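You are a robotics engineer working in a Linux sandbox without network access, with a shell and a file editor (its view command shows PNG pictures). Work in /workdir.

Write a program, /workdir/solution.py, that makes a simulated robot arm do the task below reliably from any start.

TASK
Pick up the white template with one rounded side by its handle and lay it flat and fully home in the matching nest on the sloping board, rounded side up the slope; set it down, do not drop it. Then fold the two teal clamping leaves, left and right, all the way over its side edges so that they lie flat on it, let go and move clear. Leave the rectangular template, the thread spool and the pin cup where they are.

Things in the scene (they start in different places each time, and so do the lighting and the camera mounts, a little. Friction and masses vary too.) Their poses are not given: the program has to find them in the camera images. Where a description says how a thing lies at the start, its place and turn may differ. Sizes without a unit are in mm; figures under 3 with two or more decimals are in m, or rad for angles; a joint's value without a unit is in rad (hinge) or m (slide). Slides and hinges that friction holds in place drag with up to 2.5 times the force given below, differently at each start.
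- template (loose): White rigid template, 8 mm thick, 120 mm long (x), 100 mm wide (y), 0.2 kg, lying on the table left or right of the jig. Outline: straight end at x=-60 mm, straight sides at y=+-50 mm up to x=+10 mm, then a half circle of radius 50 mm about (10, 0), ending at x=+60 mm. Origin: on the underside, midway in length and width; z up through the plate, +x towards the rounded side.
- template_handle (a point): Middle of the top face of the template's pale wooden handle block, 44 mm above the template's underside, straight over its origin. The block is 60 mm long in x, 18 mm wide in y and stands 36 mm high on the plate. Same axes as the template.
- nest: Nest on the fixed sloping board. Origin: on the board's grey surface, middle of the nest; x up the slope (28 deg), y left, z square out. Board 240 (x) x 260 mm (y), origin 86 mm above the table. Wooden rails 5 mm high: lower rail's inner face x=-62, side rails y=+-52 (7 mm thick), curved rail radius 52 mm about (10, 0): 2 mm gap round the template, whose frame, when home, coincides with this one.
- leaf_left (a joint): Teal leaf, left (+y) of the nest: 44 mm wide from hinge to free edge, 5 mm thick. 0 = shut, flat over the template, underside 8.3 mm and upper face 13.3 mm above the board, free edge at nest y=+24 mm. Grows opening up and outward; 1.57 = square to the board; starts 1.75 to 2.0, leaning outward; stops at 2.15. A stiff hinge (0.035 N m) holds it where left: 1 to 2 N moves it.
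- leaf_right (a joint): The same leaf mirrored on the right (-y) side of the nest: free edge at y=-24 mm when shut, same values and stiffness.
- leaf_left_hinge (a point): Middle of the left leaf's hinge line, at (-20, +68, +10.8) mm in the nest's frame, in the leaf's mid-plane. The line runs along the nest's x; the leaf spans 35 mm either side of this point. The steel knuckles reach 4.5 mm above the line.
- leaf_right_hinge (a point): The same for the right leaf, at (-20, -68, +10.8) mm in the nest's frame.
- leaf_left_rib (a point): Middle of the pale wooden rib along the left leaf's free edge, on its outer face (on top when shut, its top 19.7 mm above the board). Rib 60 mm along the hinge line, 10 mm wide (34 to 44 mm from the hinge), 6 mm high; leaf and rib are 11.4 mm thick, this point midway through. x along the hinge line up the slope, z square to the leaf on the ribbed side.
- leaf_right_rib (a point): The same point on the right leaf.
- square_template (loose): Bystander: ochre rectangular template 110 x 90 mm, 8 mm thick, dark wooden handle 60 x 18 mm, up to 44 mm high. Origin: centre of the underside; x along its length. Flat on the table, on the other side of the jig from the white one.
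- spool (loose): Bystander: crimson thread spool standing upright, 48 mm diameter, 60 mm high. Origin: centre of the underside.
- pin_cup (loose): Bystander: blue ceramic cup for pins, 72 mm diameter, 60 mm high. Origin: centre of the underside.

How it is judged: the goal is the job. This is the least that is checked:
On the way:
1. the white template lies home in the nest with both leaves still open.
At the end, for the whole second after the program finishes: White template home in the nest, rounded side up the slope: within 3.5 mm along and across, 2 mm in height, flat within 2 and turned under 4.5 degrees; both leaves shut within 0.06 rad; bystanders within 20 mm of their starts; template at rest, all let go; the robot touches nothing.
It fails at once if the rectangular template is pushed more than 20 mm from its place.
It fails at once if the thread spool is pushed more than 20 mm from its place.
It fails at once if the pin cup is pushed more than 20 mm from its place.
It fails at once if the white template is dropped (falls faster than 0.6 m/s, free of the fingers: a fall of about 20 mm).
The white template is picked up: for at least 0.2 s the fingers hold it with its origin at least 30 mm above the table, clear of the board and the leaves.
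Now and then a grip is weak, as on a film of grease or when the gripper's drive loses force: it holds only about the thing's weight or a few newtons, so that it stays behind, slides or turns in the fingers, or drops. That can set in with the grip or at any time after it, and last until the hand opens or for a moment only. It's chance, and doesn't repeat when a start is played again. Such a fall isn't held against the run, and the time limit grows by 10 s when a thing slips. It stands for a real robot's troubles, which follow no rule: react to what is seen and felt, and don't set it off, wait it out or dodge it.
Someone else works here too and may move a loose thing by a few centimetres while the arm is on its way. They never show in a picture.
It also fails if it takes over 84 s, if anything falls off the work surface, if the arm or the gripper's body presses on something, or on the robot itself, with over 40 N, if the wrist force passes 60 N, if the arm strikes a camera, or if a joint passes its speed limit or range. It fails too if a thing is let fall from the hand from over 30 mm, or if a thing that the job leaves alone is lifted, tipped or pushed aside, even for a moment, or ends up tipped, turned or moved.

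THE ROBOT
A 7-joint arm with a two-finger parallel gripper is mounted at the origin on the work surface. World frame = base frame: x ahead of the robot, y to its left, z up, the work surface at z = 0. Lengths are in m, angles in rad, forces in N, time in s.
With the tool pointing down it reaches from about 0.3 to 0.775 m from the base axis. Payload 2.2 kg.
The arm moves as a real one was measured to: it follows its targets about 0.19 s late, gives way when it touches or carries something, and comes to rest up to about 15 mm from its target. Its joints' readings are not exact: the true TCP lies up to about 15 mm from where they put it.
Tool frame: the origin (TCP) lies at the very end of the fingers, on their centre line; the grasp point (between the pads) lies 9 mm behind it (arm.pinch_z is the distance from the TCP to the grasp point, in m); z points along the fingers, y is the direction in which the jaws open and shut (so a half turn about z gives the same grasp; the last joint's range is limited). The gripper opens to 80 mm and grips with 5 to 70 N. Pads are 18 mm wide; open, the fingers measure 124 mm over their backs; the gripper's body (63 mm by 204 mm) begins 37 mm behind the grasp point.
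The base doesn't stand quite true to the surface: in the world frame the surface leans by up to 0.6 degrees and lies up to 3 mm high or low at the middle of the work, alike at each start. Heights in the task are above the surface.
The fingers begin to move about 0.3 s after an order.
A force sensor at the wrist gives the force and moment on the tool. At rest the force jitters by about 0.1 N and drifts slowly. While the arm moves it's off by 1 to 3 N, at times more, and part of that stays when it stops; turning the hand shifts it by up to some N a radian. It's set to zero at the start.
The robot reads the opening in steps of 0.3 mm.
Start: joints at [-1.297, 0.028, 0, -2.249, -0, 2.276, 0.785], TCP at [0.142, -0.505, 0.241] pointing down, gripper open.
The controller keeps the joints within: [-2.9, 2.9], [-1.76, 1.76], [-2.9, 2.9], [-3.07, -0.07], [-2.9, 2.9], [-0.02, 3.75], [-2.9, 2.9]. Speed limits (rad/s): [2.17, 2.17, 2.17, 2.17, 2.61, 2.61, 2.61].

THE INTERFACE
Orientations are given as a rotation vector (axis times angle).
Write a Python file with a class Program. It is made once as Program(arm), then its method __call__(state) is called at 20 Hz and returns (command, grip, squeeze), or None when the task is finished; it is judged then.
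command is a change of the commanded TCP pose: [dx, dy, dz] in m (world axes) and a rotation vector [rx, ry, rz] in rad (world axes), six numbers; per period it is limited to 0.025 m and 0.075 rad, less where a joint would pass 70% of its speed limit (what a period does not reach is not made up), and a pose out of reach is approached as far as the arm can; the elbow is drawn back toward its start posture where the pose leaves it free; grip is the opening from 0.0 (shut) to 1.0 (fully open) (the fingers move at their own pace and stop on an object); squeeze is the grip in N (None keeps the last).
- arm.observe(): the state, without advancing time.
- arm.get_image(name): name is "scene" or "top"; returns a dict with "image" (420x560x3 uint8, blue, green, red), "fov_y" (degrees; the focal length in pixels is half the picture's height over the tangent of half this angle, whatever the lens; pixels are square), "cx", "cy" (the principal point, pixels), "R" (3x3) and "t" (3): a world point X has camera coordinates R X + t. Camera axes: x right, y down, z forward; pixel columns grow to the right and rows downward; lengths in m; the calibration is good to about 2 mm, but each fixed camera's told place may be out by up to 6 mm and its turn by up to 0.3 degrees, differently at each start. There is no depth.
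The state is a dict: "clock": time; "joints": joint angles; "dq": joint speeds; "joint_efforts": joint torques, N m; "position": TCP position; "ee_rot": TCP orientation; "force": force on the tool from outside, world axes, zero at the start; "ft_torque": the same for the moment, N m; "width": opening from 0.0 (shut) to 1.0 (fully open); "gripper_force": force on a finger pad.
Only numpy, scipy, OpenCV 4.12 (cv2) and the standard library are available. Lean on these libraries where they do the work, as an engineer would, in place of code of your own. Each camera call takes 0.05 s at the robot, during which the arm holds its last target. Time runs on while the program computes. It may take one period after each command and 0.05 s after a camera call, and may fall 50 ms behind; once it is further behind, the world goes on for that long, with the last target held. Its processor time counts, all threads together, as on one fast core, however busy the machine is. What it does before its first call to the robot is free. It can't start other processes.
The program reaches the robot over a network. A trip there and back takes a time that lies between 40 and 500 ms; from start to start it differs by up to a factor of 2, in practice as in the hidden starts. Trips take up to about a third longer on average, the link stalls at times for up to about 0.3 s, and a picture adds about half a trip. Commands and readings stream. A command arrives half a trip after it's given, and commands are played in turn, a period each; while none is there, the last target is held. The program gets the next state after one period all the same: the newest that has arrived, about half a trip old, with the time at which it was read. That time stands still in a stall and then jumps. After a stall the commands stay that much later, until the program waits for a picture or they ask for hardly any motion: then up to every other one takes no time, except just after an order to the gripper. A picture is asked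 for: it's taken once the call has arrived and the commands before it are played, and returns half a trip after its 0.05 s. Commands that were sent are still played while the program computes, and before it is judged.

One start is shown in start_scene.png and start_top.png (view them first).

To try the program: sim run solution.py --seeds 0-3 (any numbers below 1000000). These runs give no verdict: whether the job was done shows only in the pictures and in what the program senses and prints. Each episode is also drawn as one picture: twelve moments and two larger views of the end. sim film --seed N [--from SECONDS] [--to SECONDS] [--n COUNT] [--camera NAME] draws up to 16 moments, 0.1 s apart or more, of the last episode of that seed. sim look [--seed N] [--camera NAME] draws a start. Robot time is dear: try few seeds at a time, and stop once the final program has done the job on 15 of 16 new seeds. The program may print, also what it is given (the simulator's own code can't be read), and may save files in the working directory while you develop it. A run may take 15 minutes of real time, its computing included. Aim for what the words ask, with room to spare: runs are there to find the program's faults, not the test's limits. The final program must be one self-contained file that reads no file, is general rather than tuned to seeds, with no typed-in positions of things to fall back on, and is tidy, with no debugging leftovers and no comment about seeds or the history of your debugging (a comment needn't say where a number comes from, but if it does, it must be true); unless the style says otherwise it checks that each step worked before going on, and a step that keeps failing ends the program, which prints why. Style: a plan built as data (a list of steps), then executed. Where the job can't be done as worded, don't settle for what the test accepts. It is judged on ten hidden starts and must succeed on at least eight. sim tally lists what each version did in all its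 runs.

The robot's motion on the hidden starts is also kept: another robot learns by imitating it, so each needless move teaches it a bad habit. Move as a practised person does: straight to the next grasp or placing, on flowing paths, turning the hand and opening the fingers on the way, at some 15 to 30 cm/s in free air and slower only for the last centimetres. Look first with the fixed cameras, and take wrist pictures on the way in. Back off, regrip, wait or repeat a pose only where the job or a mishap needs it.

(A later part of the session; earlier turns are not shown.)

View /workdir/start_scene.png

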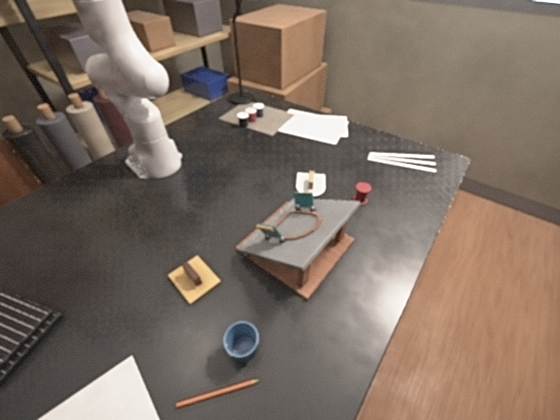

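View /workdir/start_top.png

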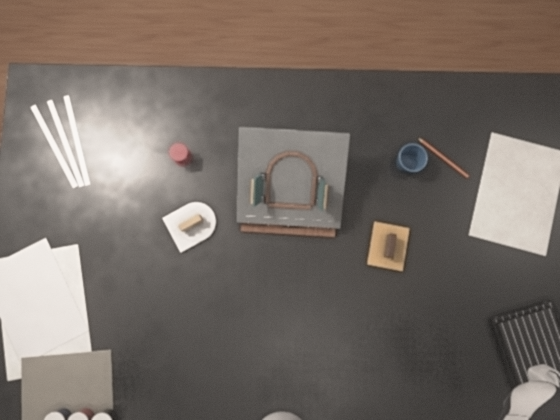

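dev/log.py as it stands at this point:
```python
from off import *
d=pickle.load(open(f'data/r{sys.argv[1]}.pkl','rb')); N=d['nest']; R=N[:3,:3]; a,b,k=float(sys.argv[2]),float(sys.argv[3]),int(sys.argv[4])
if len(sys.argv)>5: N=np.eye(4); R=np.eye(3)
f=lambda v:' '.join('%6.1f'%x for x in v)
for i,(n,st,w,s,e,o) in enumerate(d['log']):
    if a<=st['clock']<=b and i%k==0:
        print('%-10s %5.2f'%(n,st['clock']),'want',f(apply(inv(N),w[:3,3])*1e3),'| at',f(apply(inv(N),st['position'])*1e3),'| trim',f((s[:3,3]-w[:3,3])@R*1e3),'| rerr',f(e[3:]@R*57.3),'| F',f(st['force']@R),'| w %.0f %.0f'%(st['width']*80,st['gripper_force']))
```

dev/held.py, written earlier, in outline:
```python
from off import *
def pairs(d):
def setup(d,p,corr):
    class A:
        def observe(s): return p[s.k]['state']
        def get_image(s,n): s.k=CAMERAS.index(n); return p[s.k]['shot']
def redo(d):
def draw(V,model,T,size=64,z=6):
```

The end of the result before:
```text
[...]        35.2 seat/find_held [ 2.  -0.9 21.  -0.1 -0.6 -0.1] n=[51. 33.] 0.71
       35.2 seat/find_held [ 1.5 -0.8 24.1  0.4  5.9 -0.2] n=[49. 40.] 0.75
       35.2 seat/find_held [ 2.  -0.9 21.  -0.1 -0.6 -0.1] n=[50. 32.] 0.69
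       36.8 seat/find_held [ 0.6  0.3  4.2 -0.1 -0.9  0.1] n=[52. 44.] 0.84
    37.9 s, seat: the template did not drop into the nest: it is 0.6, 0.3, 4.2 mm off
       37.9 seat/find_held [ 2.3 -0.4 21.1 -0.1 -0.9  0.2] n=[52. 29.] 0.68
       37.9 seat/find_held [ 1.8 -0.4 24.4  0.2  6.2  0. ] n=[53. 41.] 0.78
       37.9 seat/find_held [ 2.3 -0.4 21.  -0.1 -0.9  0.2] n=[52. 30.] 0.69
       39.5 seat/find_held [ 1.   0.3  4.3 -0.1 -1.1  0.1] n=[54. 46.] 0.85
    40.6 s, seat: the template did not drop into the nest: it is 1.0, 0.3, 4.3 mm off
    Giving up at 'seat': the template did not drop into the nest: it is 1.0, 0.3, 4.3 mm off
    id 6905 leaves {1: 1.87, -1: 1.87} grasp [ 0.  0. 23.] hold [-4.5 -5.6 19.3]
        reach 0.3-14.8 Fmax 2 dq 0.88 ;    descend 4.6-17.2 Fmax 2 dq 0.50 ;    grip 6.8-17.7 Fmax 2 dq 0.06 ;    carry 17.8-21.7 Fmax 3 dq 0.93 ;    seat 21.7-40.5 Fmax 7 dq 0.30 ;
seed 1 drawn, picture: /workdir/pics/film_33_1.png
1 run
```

```bash
cd /workdir; python3 dev/held.py 9539 | cut -c1-140; cp pics/h.png pics/h1.png; python3 dev/held.py 6905 | cut -c1-140; python3 dev/log.py 9539 8.7 12.2 3
```

View /workdir/pics/h1.png

View /workdir/pics/h.png

```text
9539 seat [-10.8  -1.8  28.4   0.    0.8   0.4] vs first hold [-5.5 -2.3 -3.5 -0.2  0.2 -0.2] [54. 53.] 0.79 Fz -1.2
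9539 seat [ 4.1  1.5  4.1  0.2 -0.7  0.1] vs first hold [-5.2 -2.2 -4.4 -0.1  0.3 -0.1] [57. 63.] 0.90 Fz 4.1
9539 seat [ 0.8  0.8 26.1 -0.1  0.   0. ] vs first hold [-7.2 -2.8 -3.9 -0.3  0.4 -0.2] [24. 53.] 0.59 Fz -1.2
9539 seat [ 4.7  0.8  3.4  0.4 -1.9  0.1] vs first hold [-5.9 -2.3 -4.2 -0.1  0.3 -0.1] [58. 60.] 0.89 Fz 1.7
9539 seat [ 0.9 -0.1 26.2  0.2 -1.9 -0. ] vs first hold [-9.4 -3.1 -1.5 -0.3  0.4 -0.1] [22. 39.] 0.45 Fz -1.4
9539 seat [ 1.7 -1.7 33.8  0.1 -0.  -0.4] vs first hold [ 0.7 -1.5 -5.5  0.1 -0.  -0. ] [58. 64.] 0.77 Fz -1.2
9539 seat [ 0.2 -0.7  0.4  0.  -0.6  0.1] vs first hold [-0.5 -1.9 -3.6  0.1 -0.1  0. ] [61. 66.] 0.93 Fz 5.0
9539 release [-2.9 -0.9  0.3 -0.3 -0.7  0.2] vs first hold [-2.9 -1.4 -0.4 -0.2 -0.2  0. ] [51. 62.] 0.93 Fz 0.3
6905 seat [ 0.3  4.6 37.1 -0.5  0.8 -0.2] vs first hold [ 5.2  6.2  5.4 -0.2  0.1 -0.2] [50. 29.] 0.59 Fz -1.5
6905 seat [ 2.8  0.9  6.4  0.4 -0.2  0.2] vs first hold [ 4.3  6.1  3.5  0.  -0.  -0. ] [50. 52.] 0.89 Fz -1.3
6905 seat [ 7.7 -0.7 21.   0.5  0.1  0.4] vs first hold [ 5.2  5.9 -0.6  0.1  0.  -0. ] [50. 30.] 0.68 Fz -1.3
6905 seat [ 2.  -1.3  7.8 -0.2 -0.4  0.1] vs first hold [ 4.9  5.7  1.9  0.  -0.  -0. ] [50. 47.] 0.84 Fz 5.2
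6905 seat [ 4.3 -1.8 22.7 -0.1  0.   0.2] vs first hold [ 5.9  5.9  1.4  0.   0.  -0. ] [49. 30.] 0.67 Fz -1.3
6905 seat [ 0.1  0.8  3.8 -0.1 -0.2  0.1] vs first hold [ 4.5  5.7  2.9  0.  -0.  -0. ] [51. 46.] 0.86 Fz 4.9
6905 seat [ 2.3  0.1 21.6 -0.2 -0.1  0.3] vs first hold [ 5.8  5.7  1.3  0.   0.  -0. ] [52. 30.] 0.69 Fz -1.5
6905 seat [-1.3 -1.   7.7  0.  -0.2  0. ] vs first hold [ 5.2  5.9  1.6  0.  -0.  -0. ] [49. 48.] 0.85 Fz 3.7
6905 seat [ 0.6 -1.5 22.8  0.  -0.3  0. ] vs first hold [5.9 5.8 1.6 0.  0.  0. ] [51. 31.] 0.69 Fz -1.2
6905 seat [-0.3  0.   4.   0.  -0.6 -0.2] vs first hold [ 4.3  5.7  2.8  0.  -0.  -0. ] [51. 43.] 0.84 Fz 5.6
6905 seat [ 2.  -0.9 21.  -0.1 -0.6 -0.1] vs first hold [ 5.8  5.6  0.7  0.   0.  -0. ] [51. 33.] 0.71 Fz -1.2
6905 seat [ 0.6  0.3  4.2 -0.1 -0.9  0.1] vs first hold [ 4.5  5.6  2.8  0.  -0.  -0. ] [52. 44.] 0.84 Fz 4.8
6905 seat [ 2.3 -0.4 21.1 -0.1 -0.9  0.2] vs first hold [ 5.4  5.7  1.2  0.   0.  -0. ] [52. 29.] 0.68 Fz -0.8
6905 seat [ 1.   0.3  4.3 -0.1 -1.1  0.1] vs first hold [ 4.5  5.6  2.7  0.  -0.  -0. ] [54. 46.] 0.85 Fz 4.3
carry       8.79 want    1.5    0.0   57.9 | at    9.4   -4.4   89.3 | trim   -1.3    1.1    2.9 | rerr   -0.1    0.8   -0.6 | F   -1.3    1.1   -0.6 | w 18 45
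carry       8.93 want    0.9   -0.0   51.3 | at    5.4    1.1   80.7 | trim   -1.4    0.5    3.0 | rerr   -0.0    2.6   -0.7 | F   -2.0    0.6   -0.8 | w 18 45
carry       9.09 want    0.7   -0.0   49.1 | at    1.3   -2.7   68.2 | trim   -1.0    0.6    3.1 | rerr   -0.0    2.4   -0.3 | F   -1.4   -0.5   -1.3 | w 18 45
carry       9.24 want    0.7   -0.0   48.9 | at   -2.2   -4.0   57.2 | trim   -0.1    1.8    2.9 | rerr   -0.1    0.9    0.0 | F   -1.7   -1.2   -1.7 | w 18 45
seat        9.88 want    1.5    0.3   47.9 | at   -4.3    0.3   50.7 | trim    2.9    1.3    0.8 | rerr   -0.2   -0.6   -0.6 | F   -1.3   -0.4   -1.3 | w 18 45
seat       10.03 want    4.4    1.6   44.0 | at   -4.3    0.1   50.7 | trim    8.4    0.7   -2.8 | rerr   -0.2   -0.6   -0.6 | F   -1.4   -0.3   -1.2 | w 18 45
seat       10.18 want    5.8    2.2   39.2 | at   -2.8    0.0   50.9 | trim    9.6    0.5   -3.7 | rerr   -0.2   -0.3   -0.4 | F   -1.6   -0.4   -0.9 | w 18 45
seat       10.32 want    5.8    2.2   35.3 | at    2.6    0.2   48.8 | trim    8.9    0.5   -3.8 | rerr   -0.1   -0.0   -0.1 | F   -2.0   -0.3   -0.9 | w 18 45
seat       10.47 want    5.8    2.2   33.1 | at    8.3   -0.3   43.8 | trim    7.6    1.2   -3.8 | rerr    0.2    0.0    0.4 | F   -1.2    0.1   -1.0 | w 18 45
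seat       10.62 want    5.8    2.2   32.5 | at    9.9   -0.4   37.1 | trim    6.6    1.9   -4.0 | rerr    0.3   -0.2    0.6 | F   -1.1   -0.2   -1.1 | w 18 45
seat       10.78 want    5.8    2.2   32.1 | at    8.9    0.1   32.3 | trim    5.8    2.3   -3.8 | rerr    0.2   -0.3    0.6 | F   -1.7   -0.5   -1.5 | w 18 45
seat       10.93 want    5.8    2.2   31.7 | at    7.8    0.8   30.0 | trim    5.5    2.5   -2.9 | rerr    0.2   -0.3    0.5 | F   -1.5   -0.3   -0.9 | w 18 45
seat       11.07 want    5.8    2.2   31.3 | at    7.5    1.5   29.2 | trim    5.2    2.5   -2.1 | rerr    0.1   -0.2    0.3 | F   -1.7   -0.3   -0.9 | w 18 45
seat       11.22 want    5.8    2.2   30.4 | at    7.7    2.1   28.9 | trim    4.8    2.4   -1.5 | rerr    0.1   -0.1    0.2 | F   -1.5   -0.4   -1.1 | w 18 45
seat       11.38 want    5.8    2.2   29.3 | at    8.0    2.5   29.0 | trim    4.2    2.1   -1.0 | rerr    0.0   -0.0    0.1 | F   -1.4   -0.5   -1.0 | w 18 45
seat       11.53 want    5.8    2.2   28.8 | at    8.3    2.8   29.0 | trim    3.6    1.9   -1.0 | rerr    0.0    0.0    0.0 | F   -1.4   -0.4   -1.0 | w 18 45
seat       11.66 want    5.8    2.2   26.3 | at    8.3    2.9   28.8 | trim    3.0    1.6   -1.1 | rerr    0.0    0.0   -0.0 | F   -1.2   -0.5   -1.2 | w 18 45
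seat       11.82 want    5.8    2.2   23.1 | at    8.2    3.1   28.3 | trim    2.5    1.3   -1.1 | rerr    0.0    0.1   -0.0 | F   -1.6   -0.4    0.2 | w 18 45
seat       11.97 want    5.8    2.2   19.8 | at    8.3    3.2   28.2 | trim    1.9    1.0   -1.0 | rerr   -0.0    0.2   -0.0 | F   -2.0   -0.4    1.3 | w 18 45
```

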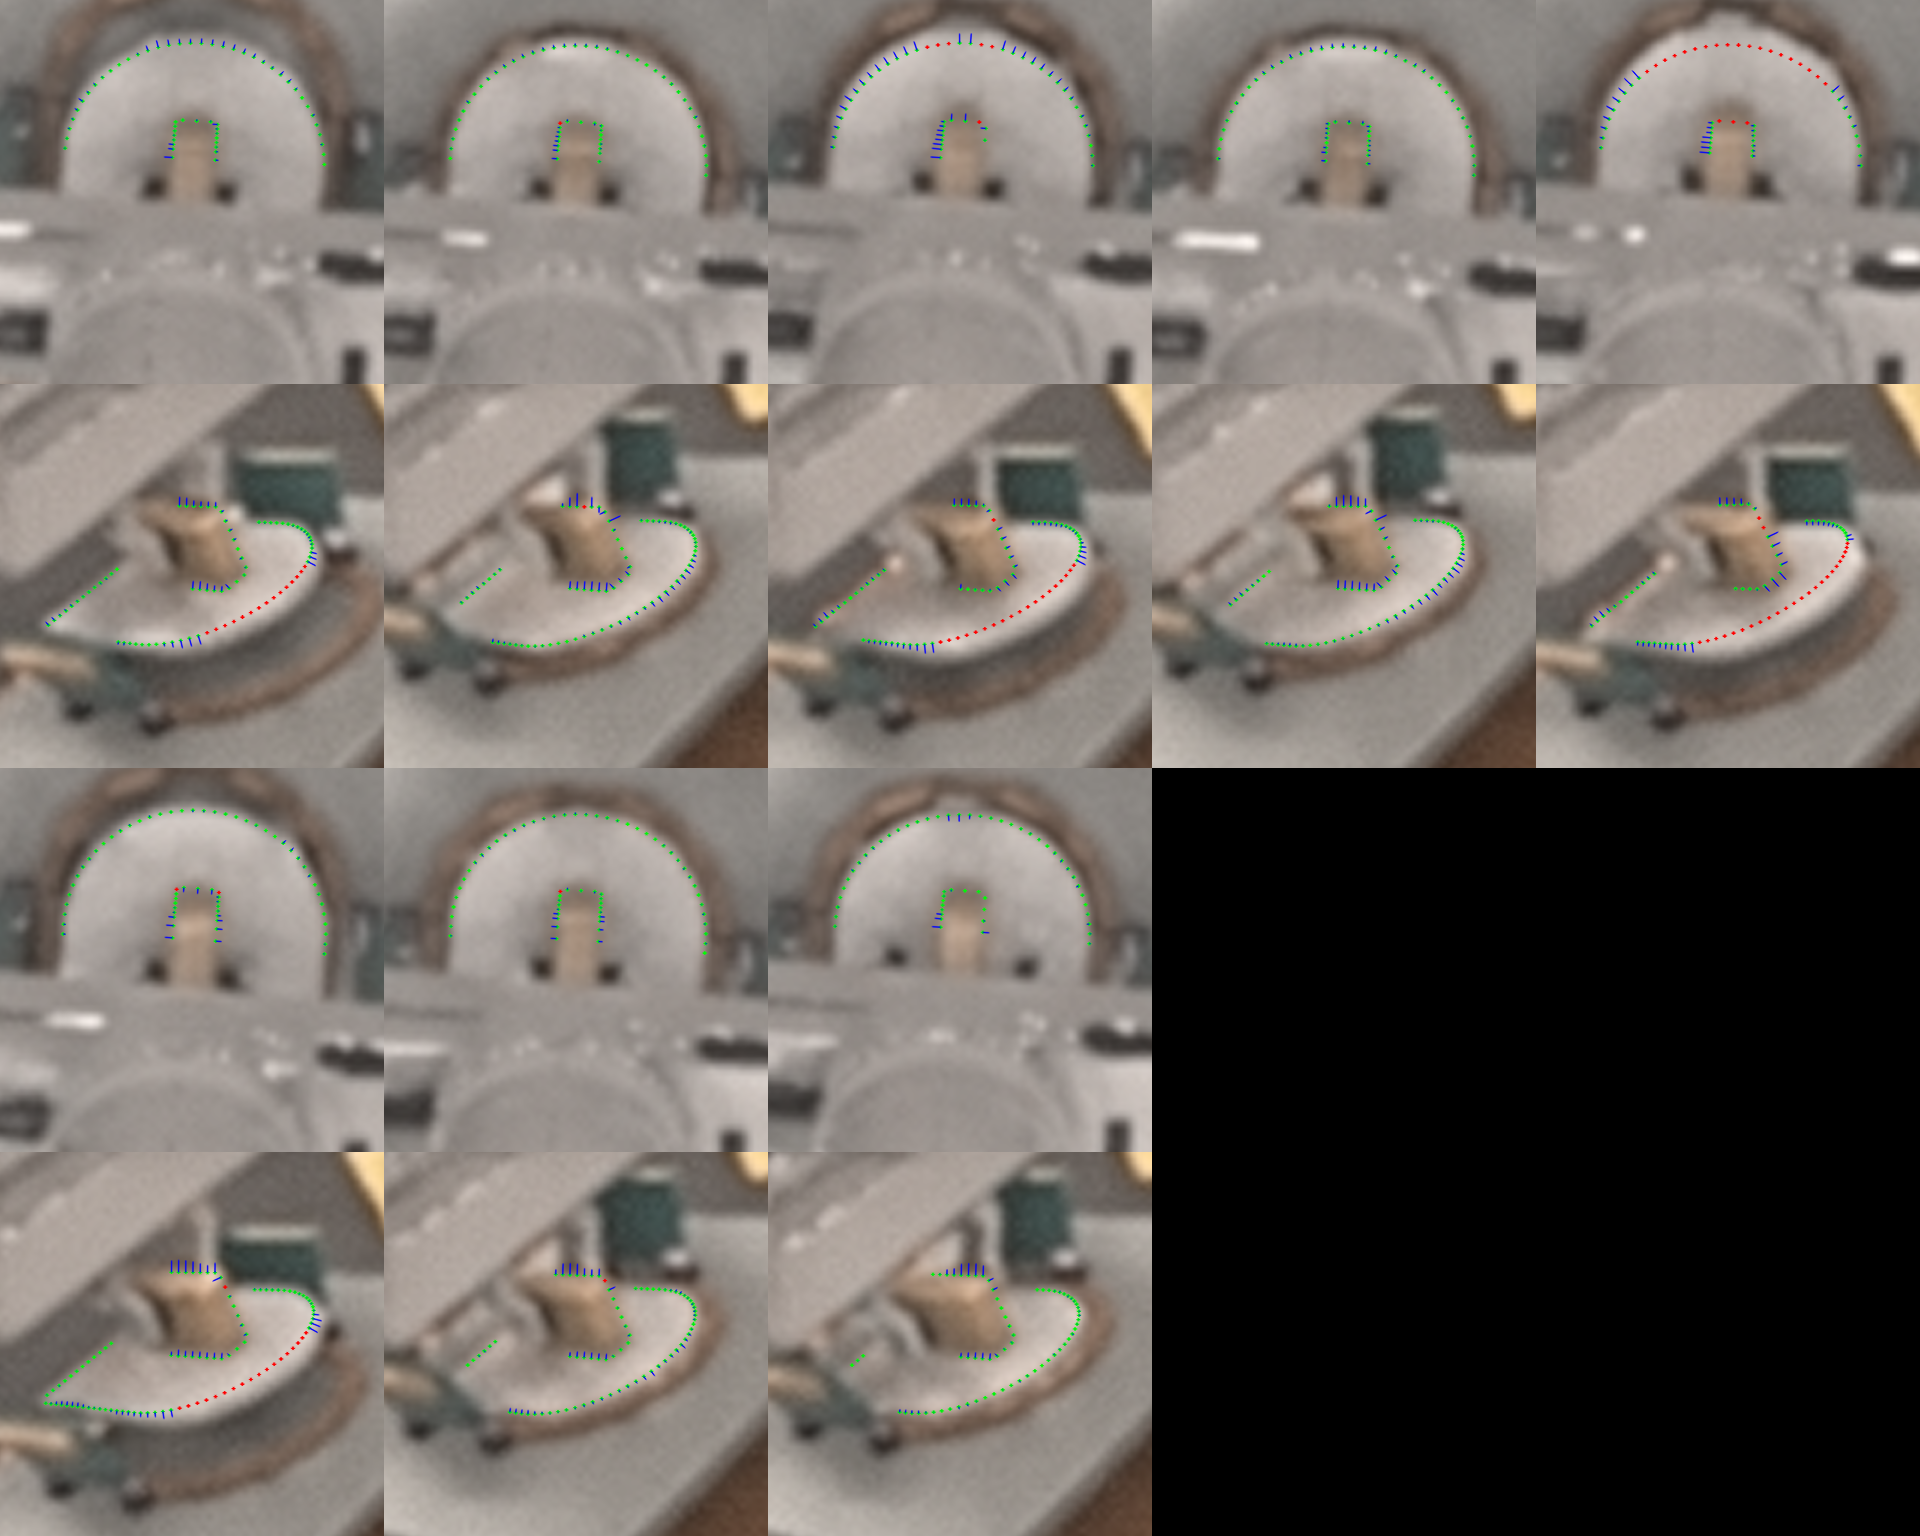

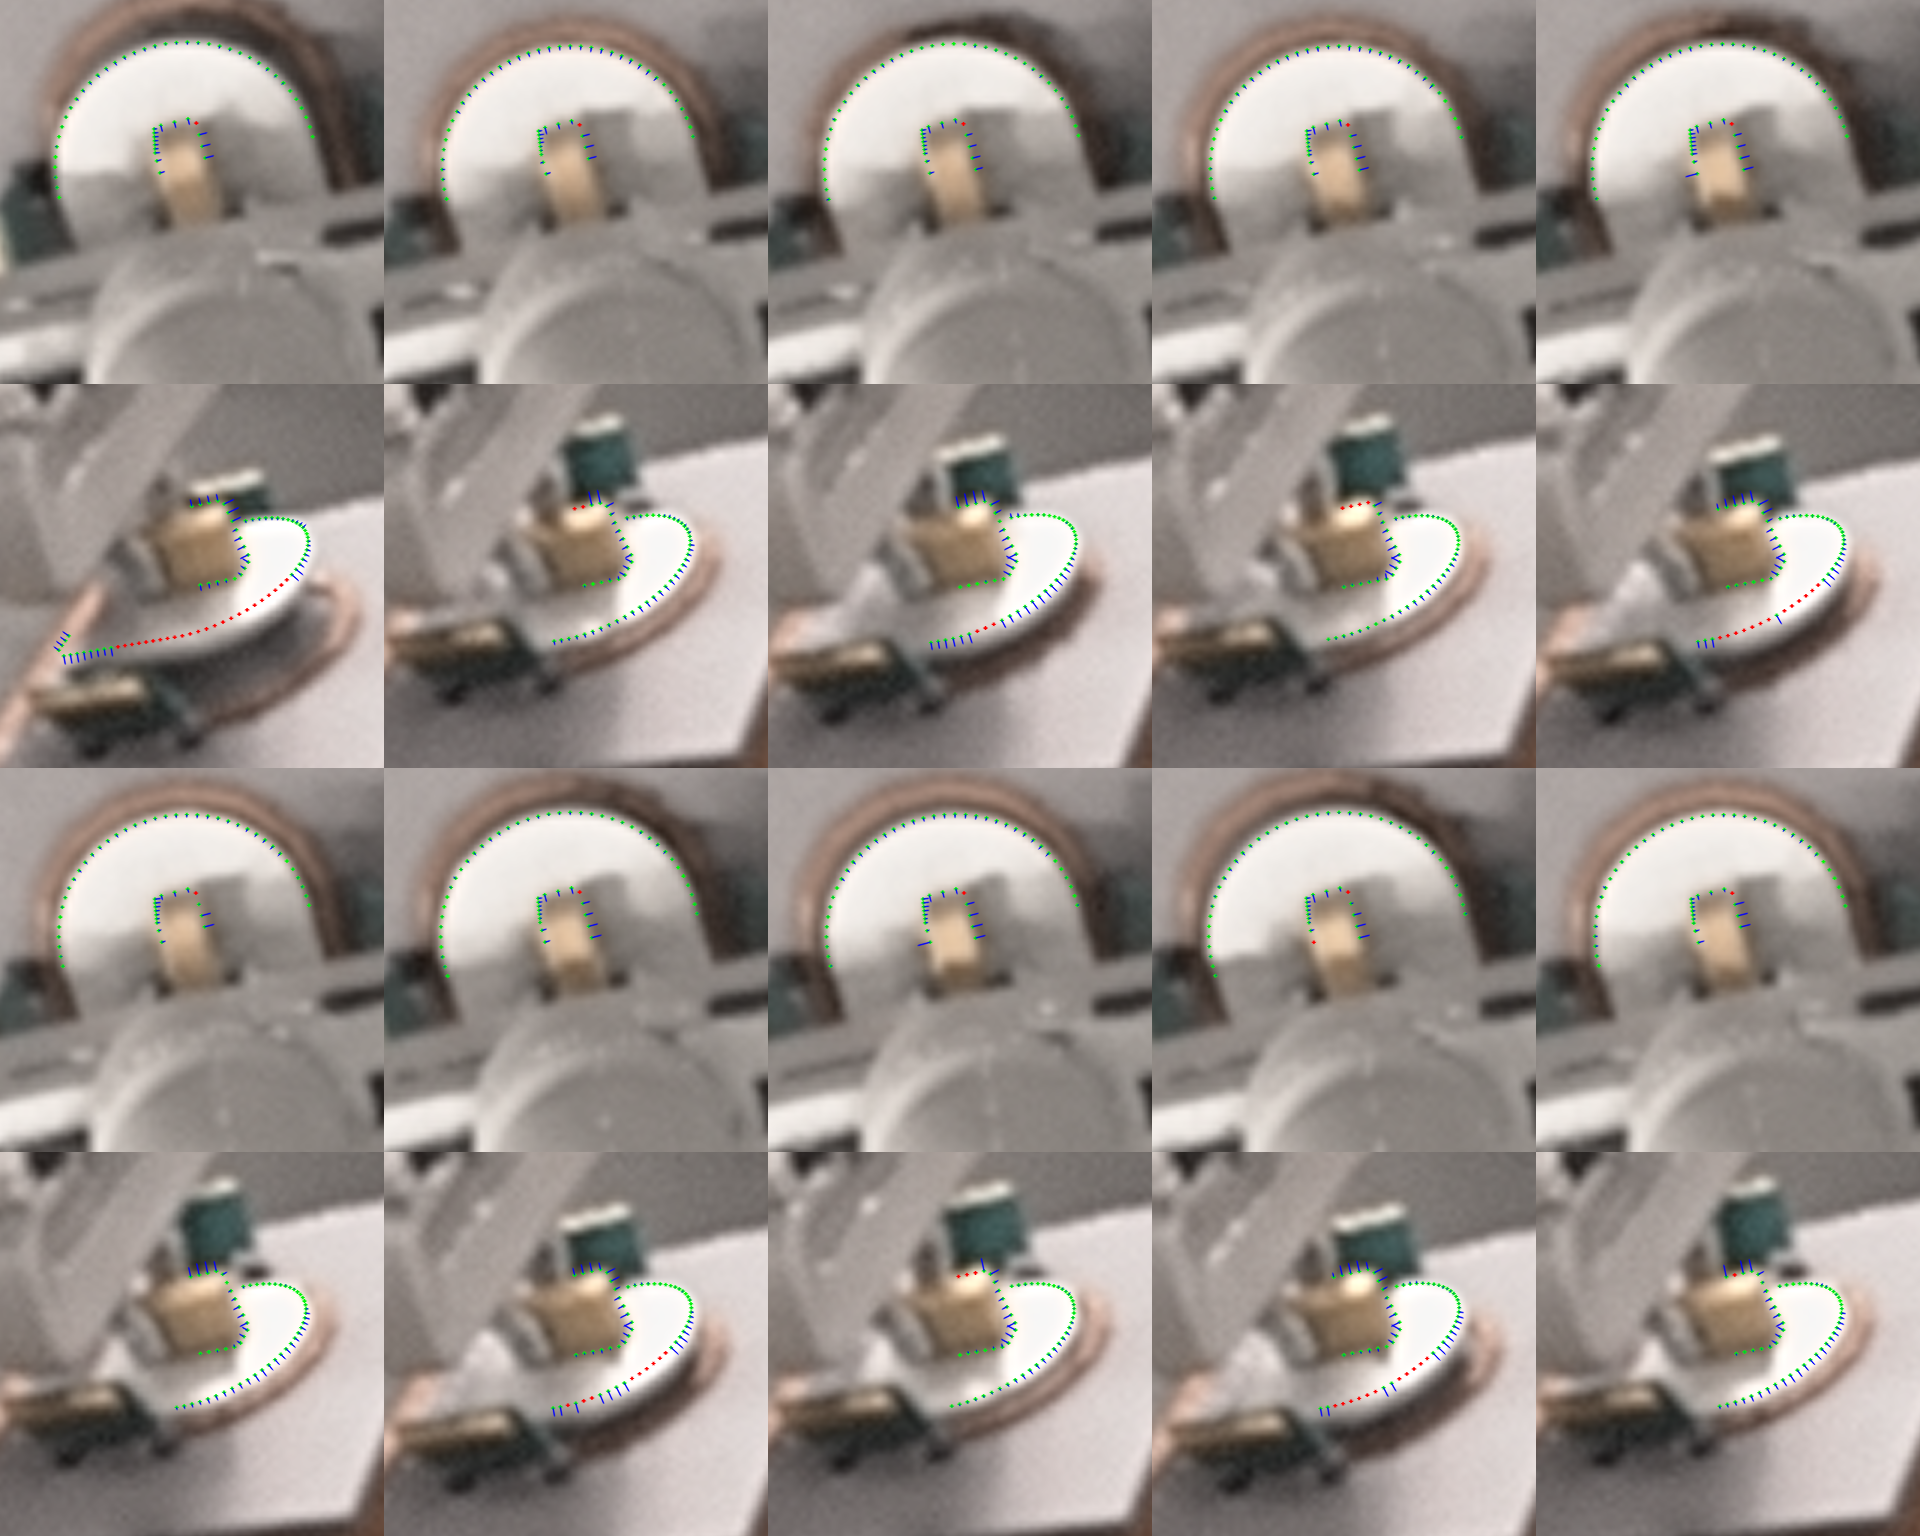

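```bash
cd /workdir; cat > dev/yaw.py <<'E'
from held import *
import glob
for f in sorted(glob.glob('data/r*.pkl')):
    d=pickle.load(open(f,'rb'))
    if f[6:10] in('0543','6011'): continue
    corr=redo(d); o=[]
    for p in pairs(d):
        if p[0]['step'] not in('seat',): continue
        j=setup(d,p,corr); V=j.look()
        for v in V: v.pose=j.tool@inv(v.tool)@v.pose
        E=j.tool@inv(pose(j.hold[:3,3],j.facing)); r=fit(V,template_model(j.blockers()),E,(10,10,10),(.25,.25,10),(6,4,2,2))
        o.append('%.1f/%.1f'%(twist(E,r.pose)[5]*57.3,j.width*1e3))
    print(f,o[:6],[(round(l[1]['clock'],1),round(l[1]['width']*80,1)) for l in d['log'] if l[0]=='grip' and l[1]['gripper_force']>5][::2])
E
python3 dev/yaw.py
```

```text
data/r0009.pkl ['-3.4/17.6', '3.6/17.6'] []
data/r1732.pkl ['-5.8/17.6', '4.1/17.6'] []
data/r1899.pkl ['-4.4/17.6', '1.4/17.6'] []
data/r2326.pkl ['-2.3/17.6', '2.9/17.6'] []
data/r4368.pkl ['-1.0/17.6', '1.2/17.6'] []
data/r4906.pkl ['-4.4/17.9', '-1.7/17.9'] []
data/r6853.pkl ['-2.6/17.6', '5.4/17.6'] []
data/r6905.pkl ['-7.7/17.9', '-2.2/17.9', '-4.8/17.9', '-2.7/17.9', '-4.0/17.9', '-2.8/17.9'] [(7.2, 23.4), (7.3, 19.6), (7.4, 19.6), (7.5, 19.6)]
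data/r7070.pkl ['-0.6/17.6', '-0.7/17.6'] []
data/r9539.pkl ['-5.9/17.6', '-6.6/17.6', '-11.0/17.6', '-4.9/17.6', '-9.5/17.6', '-1.0/17.6'] []
```

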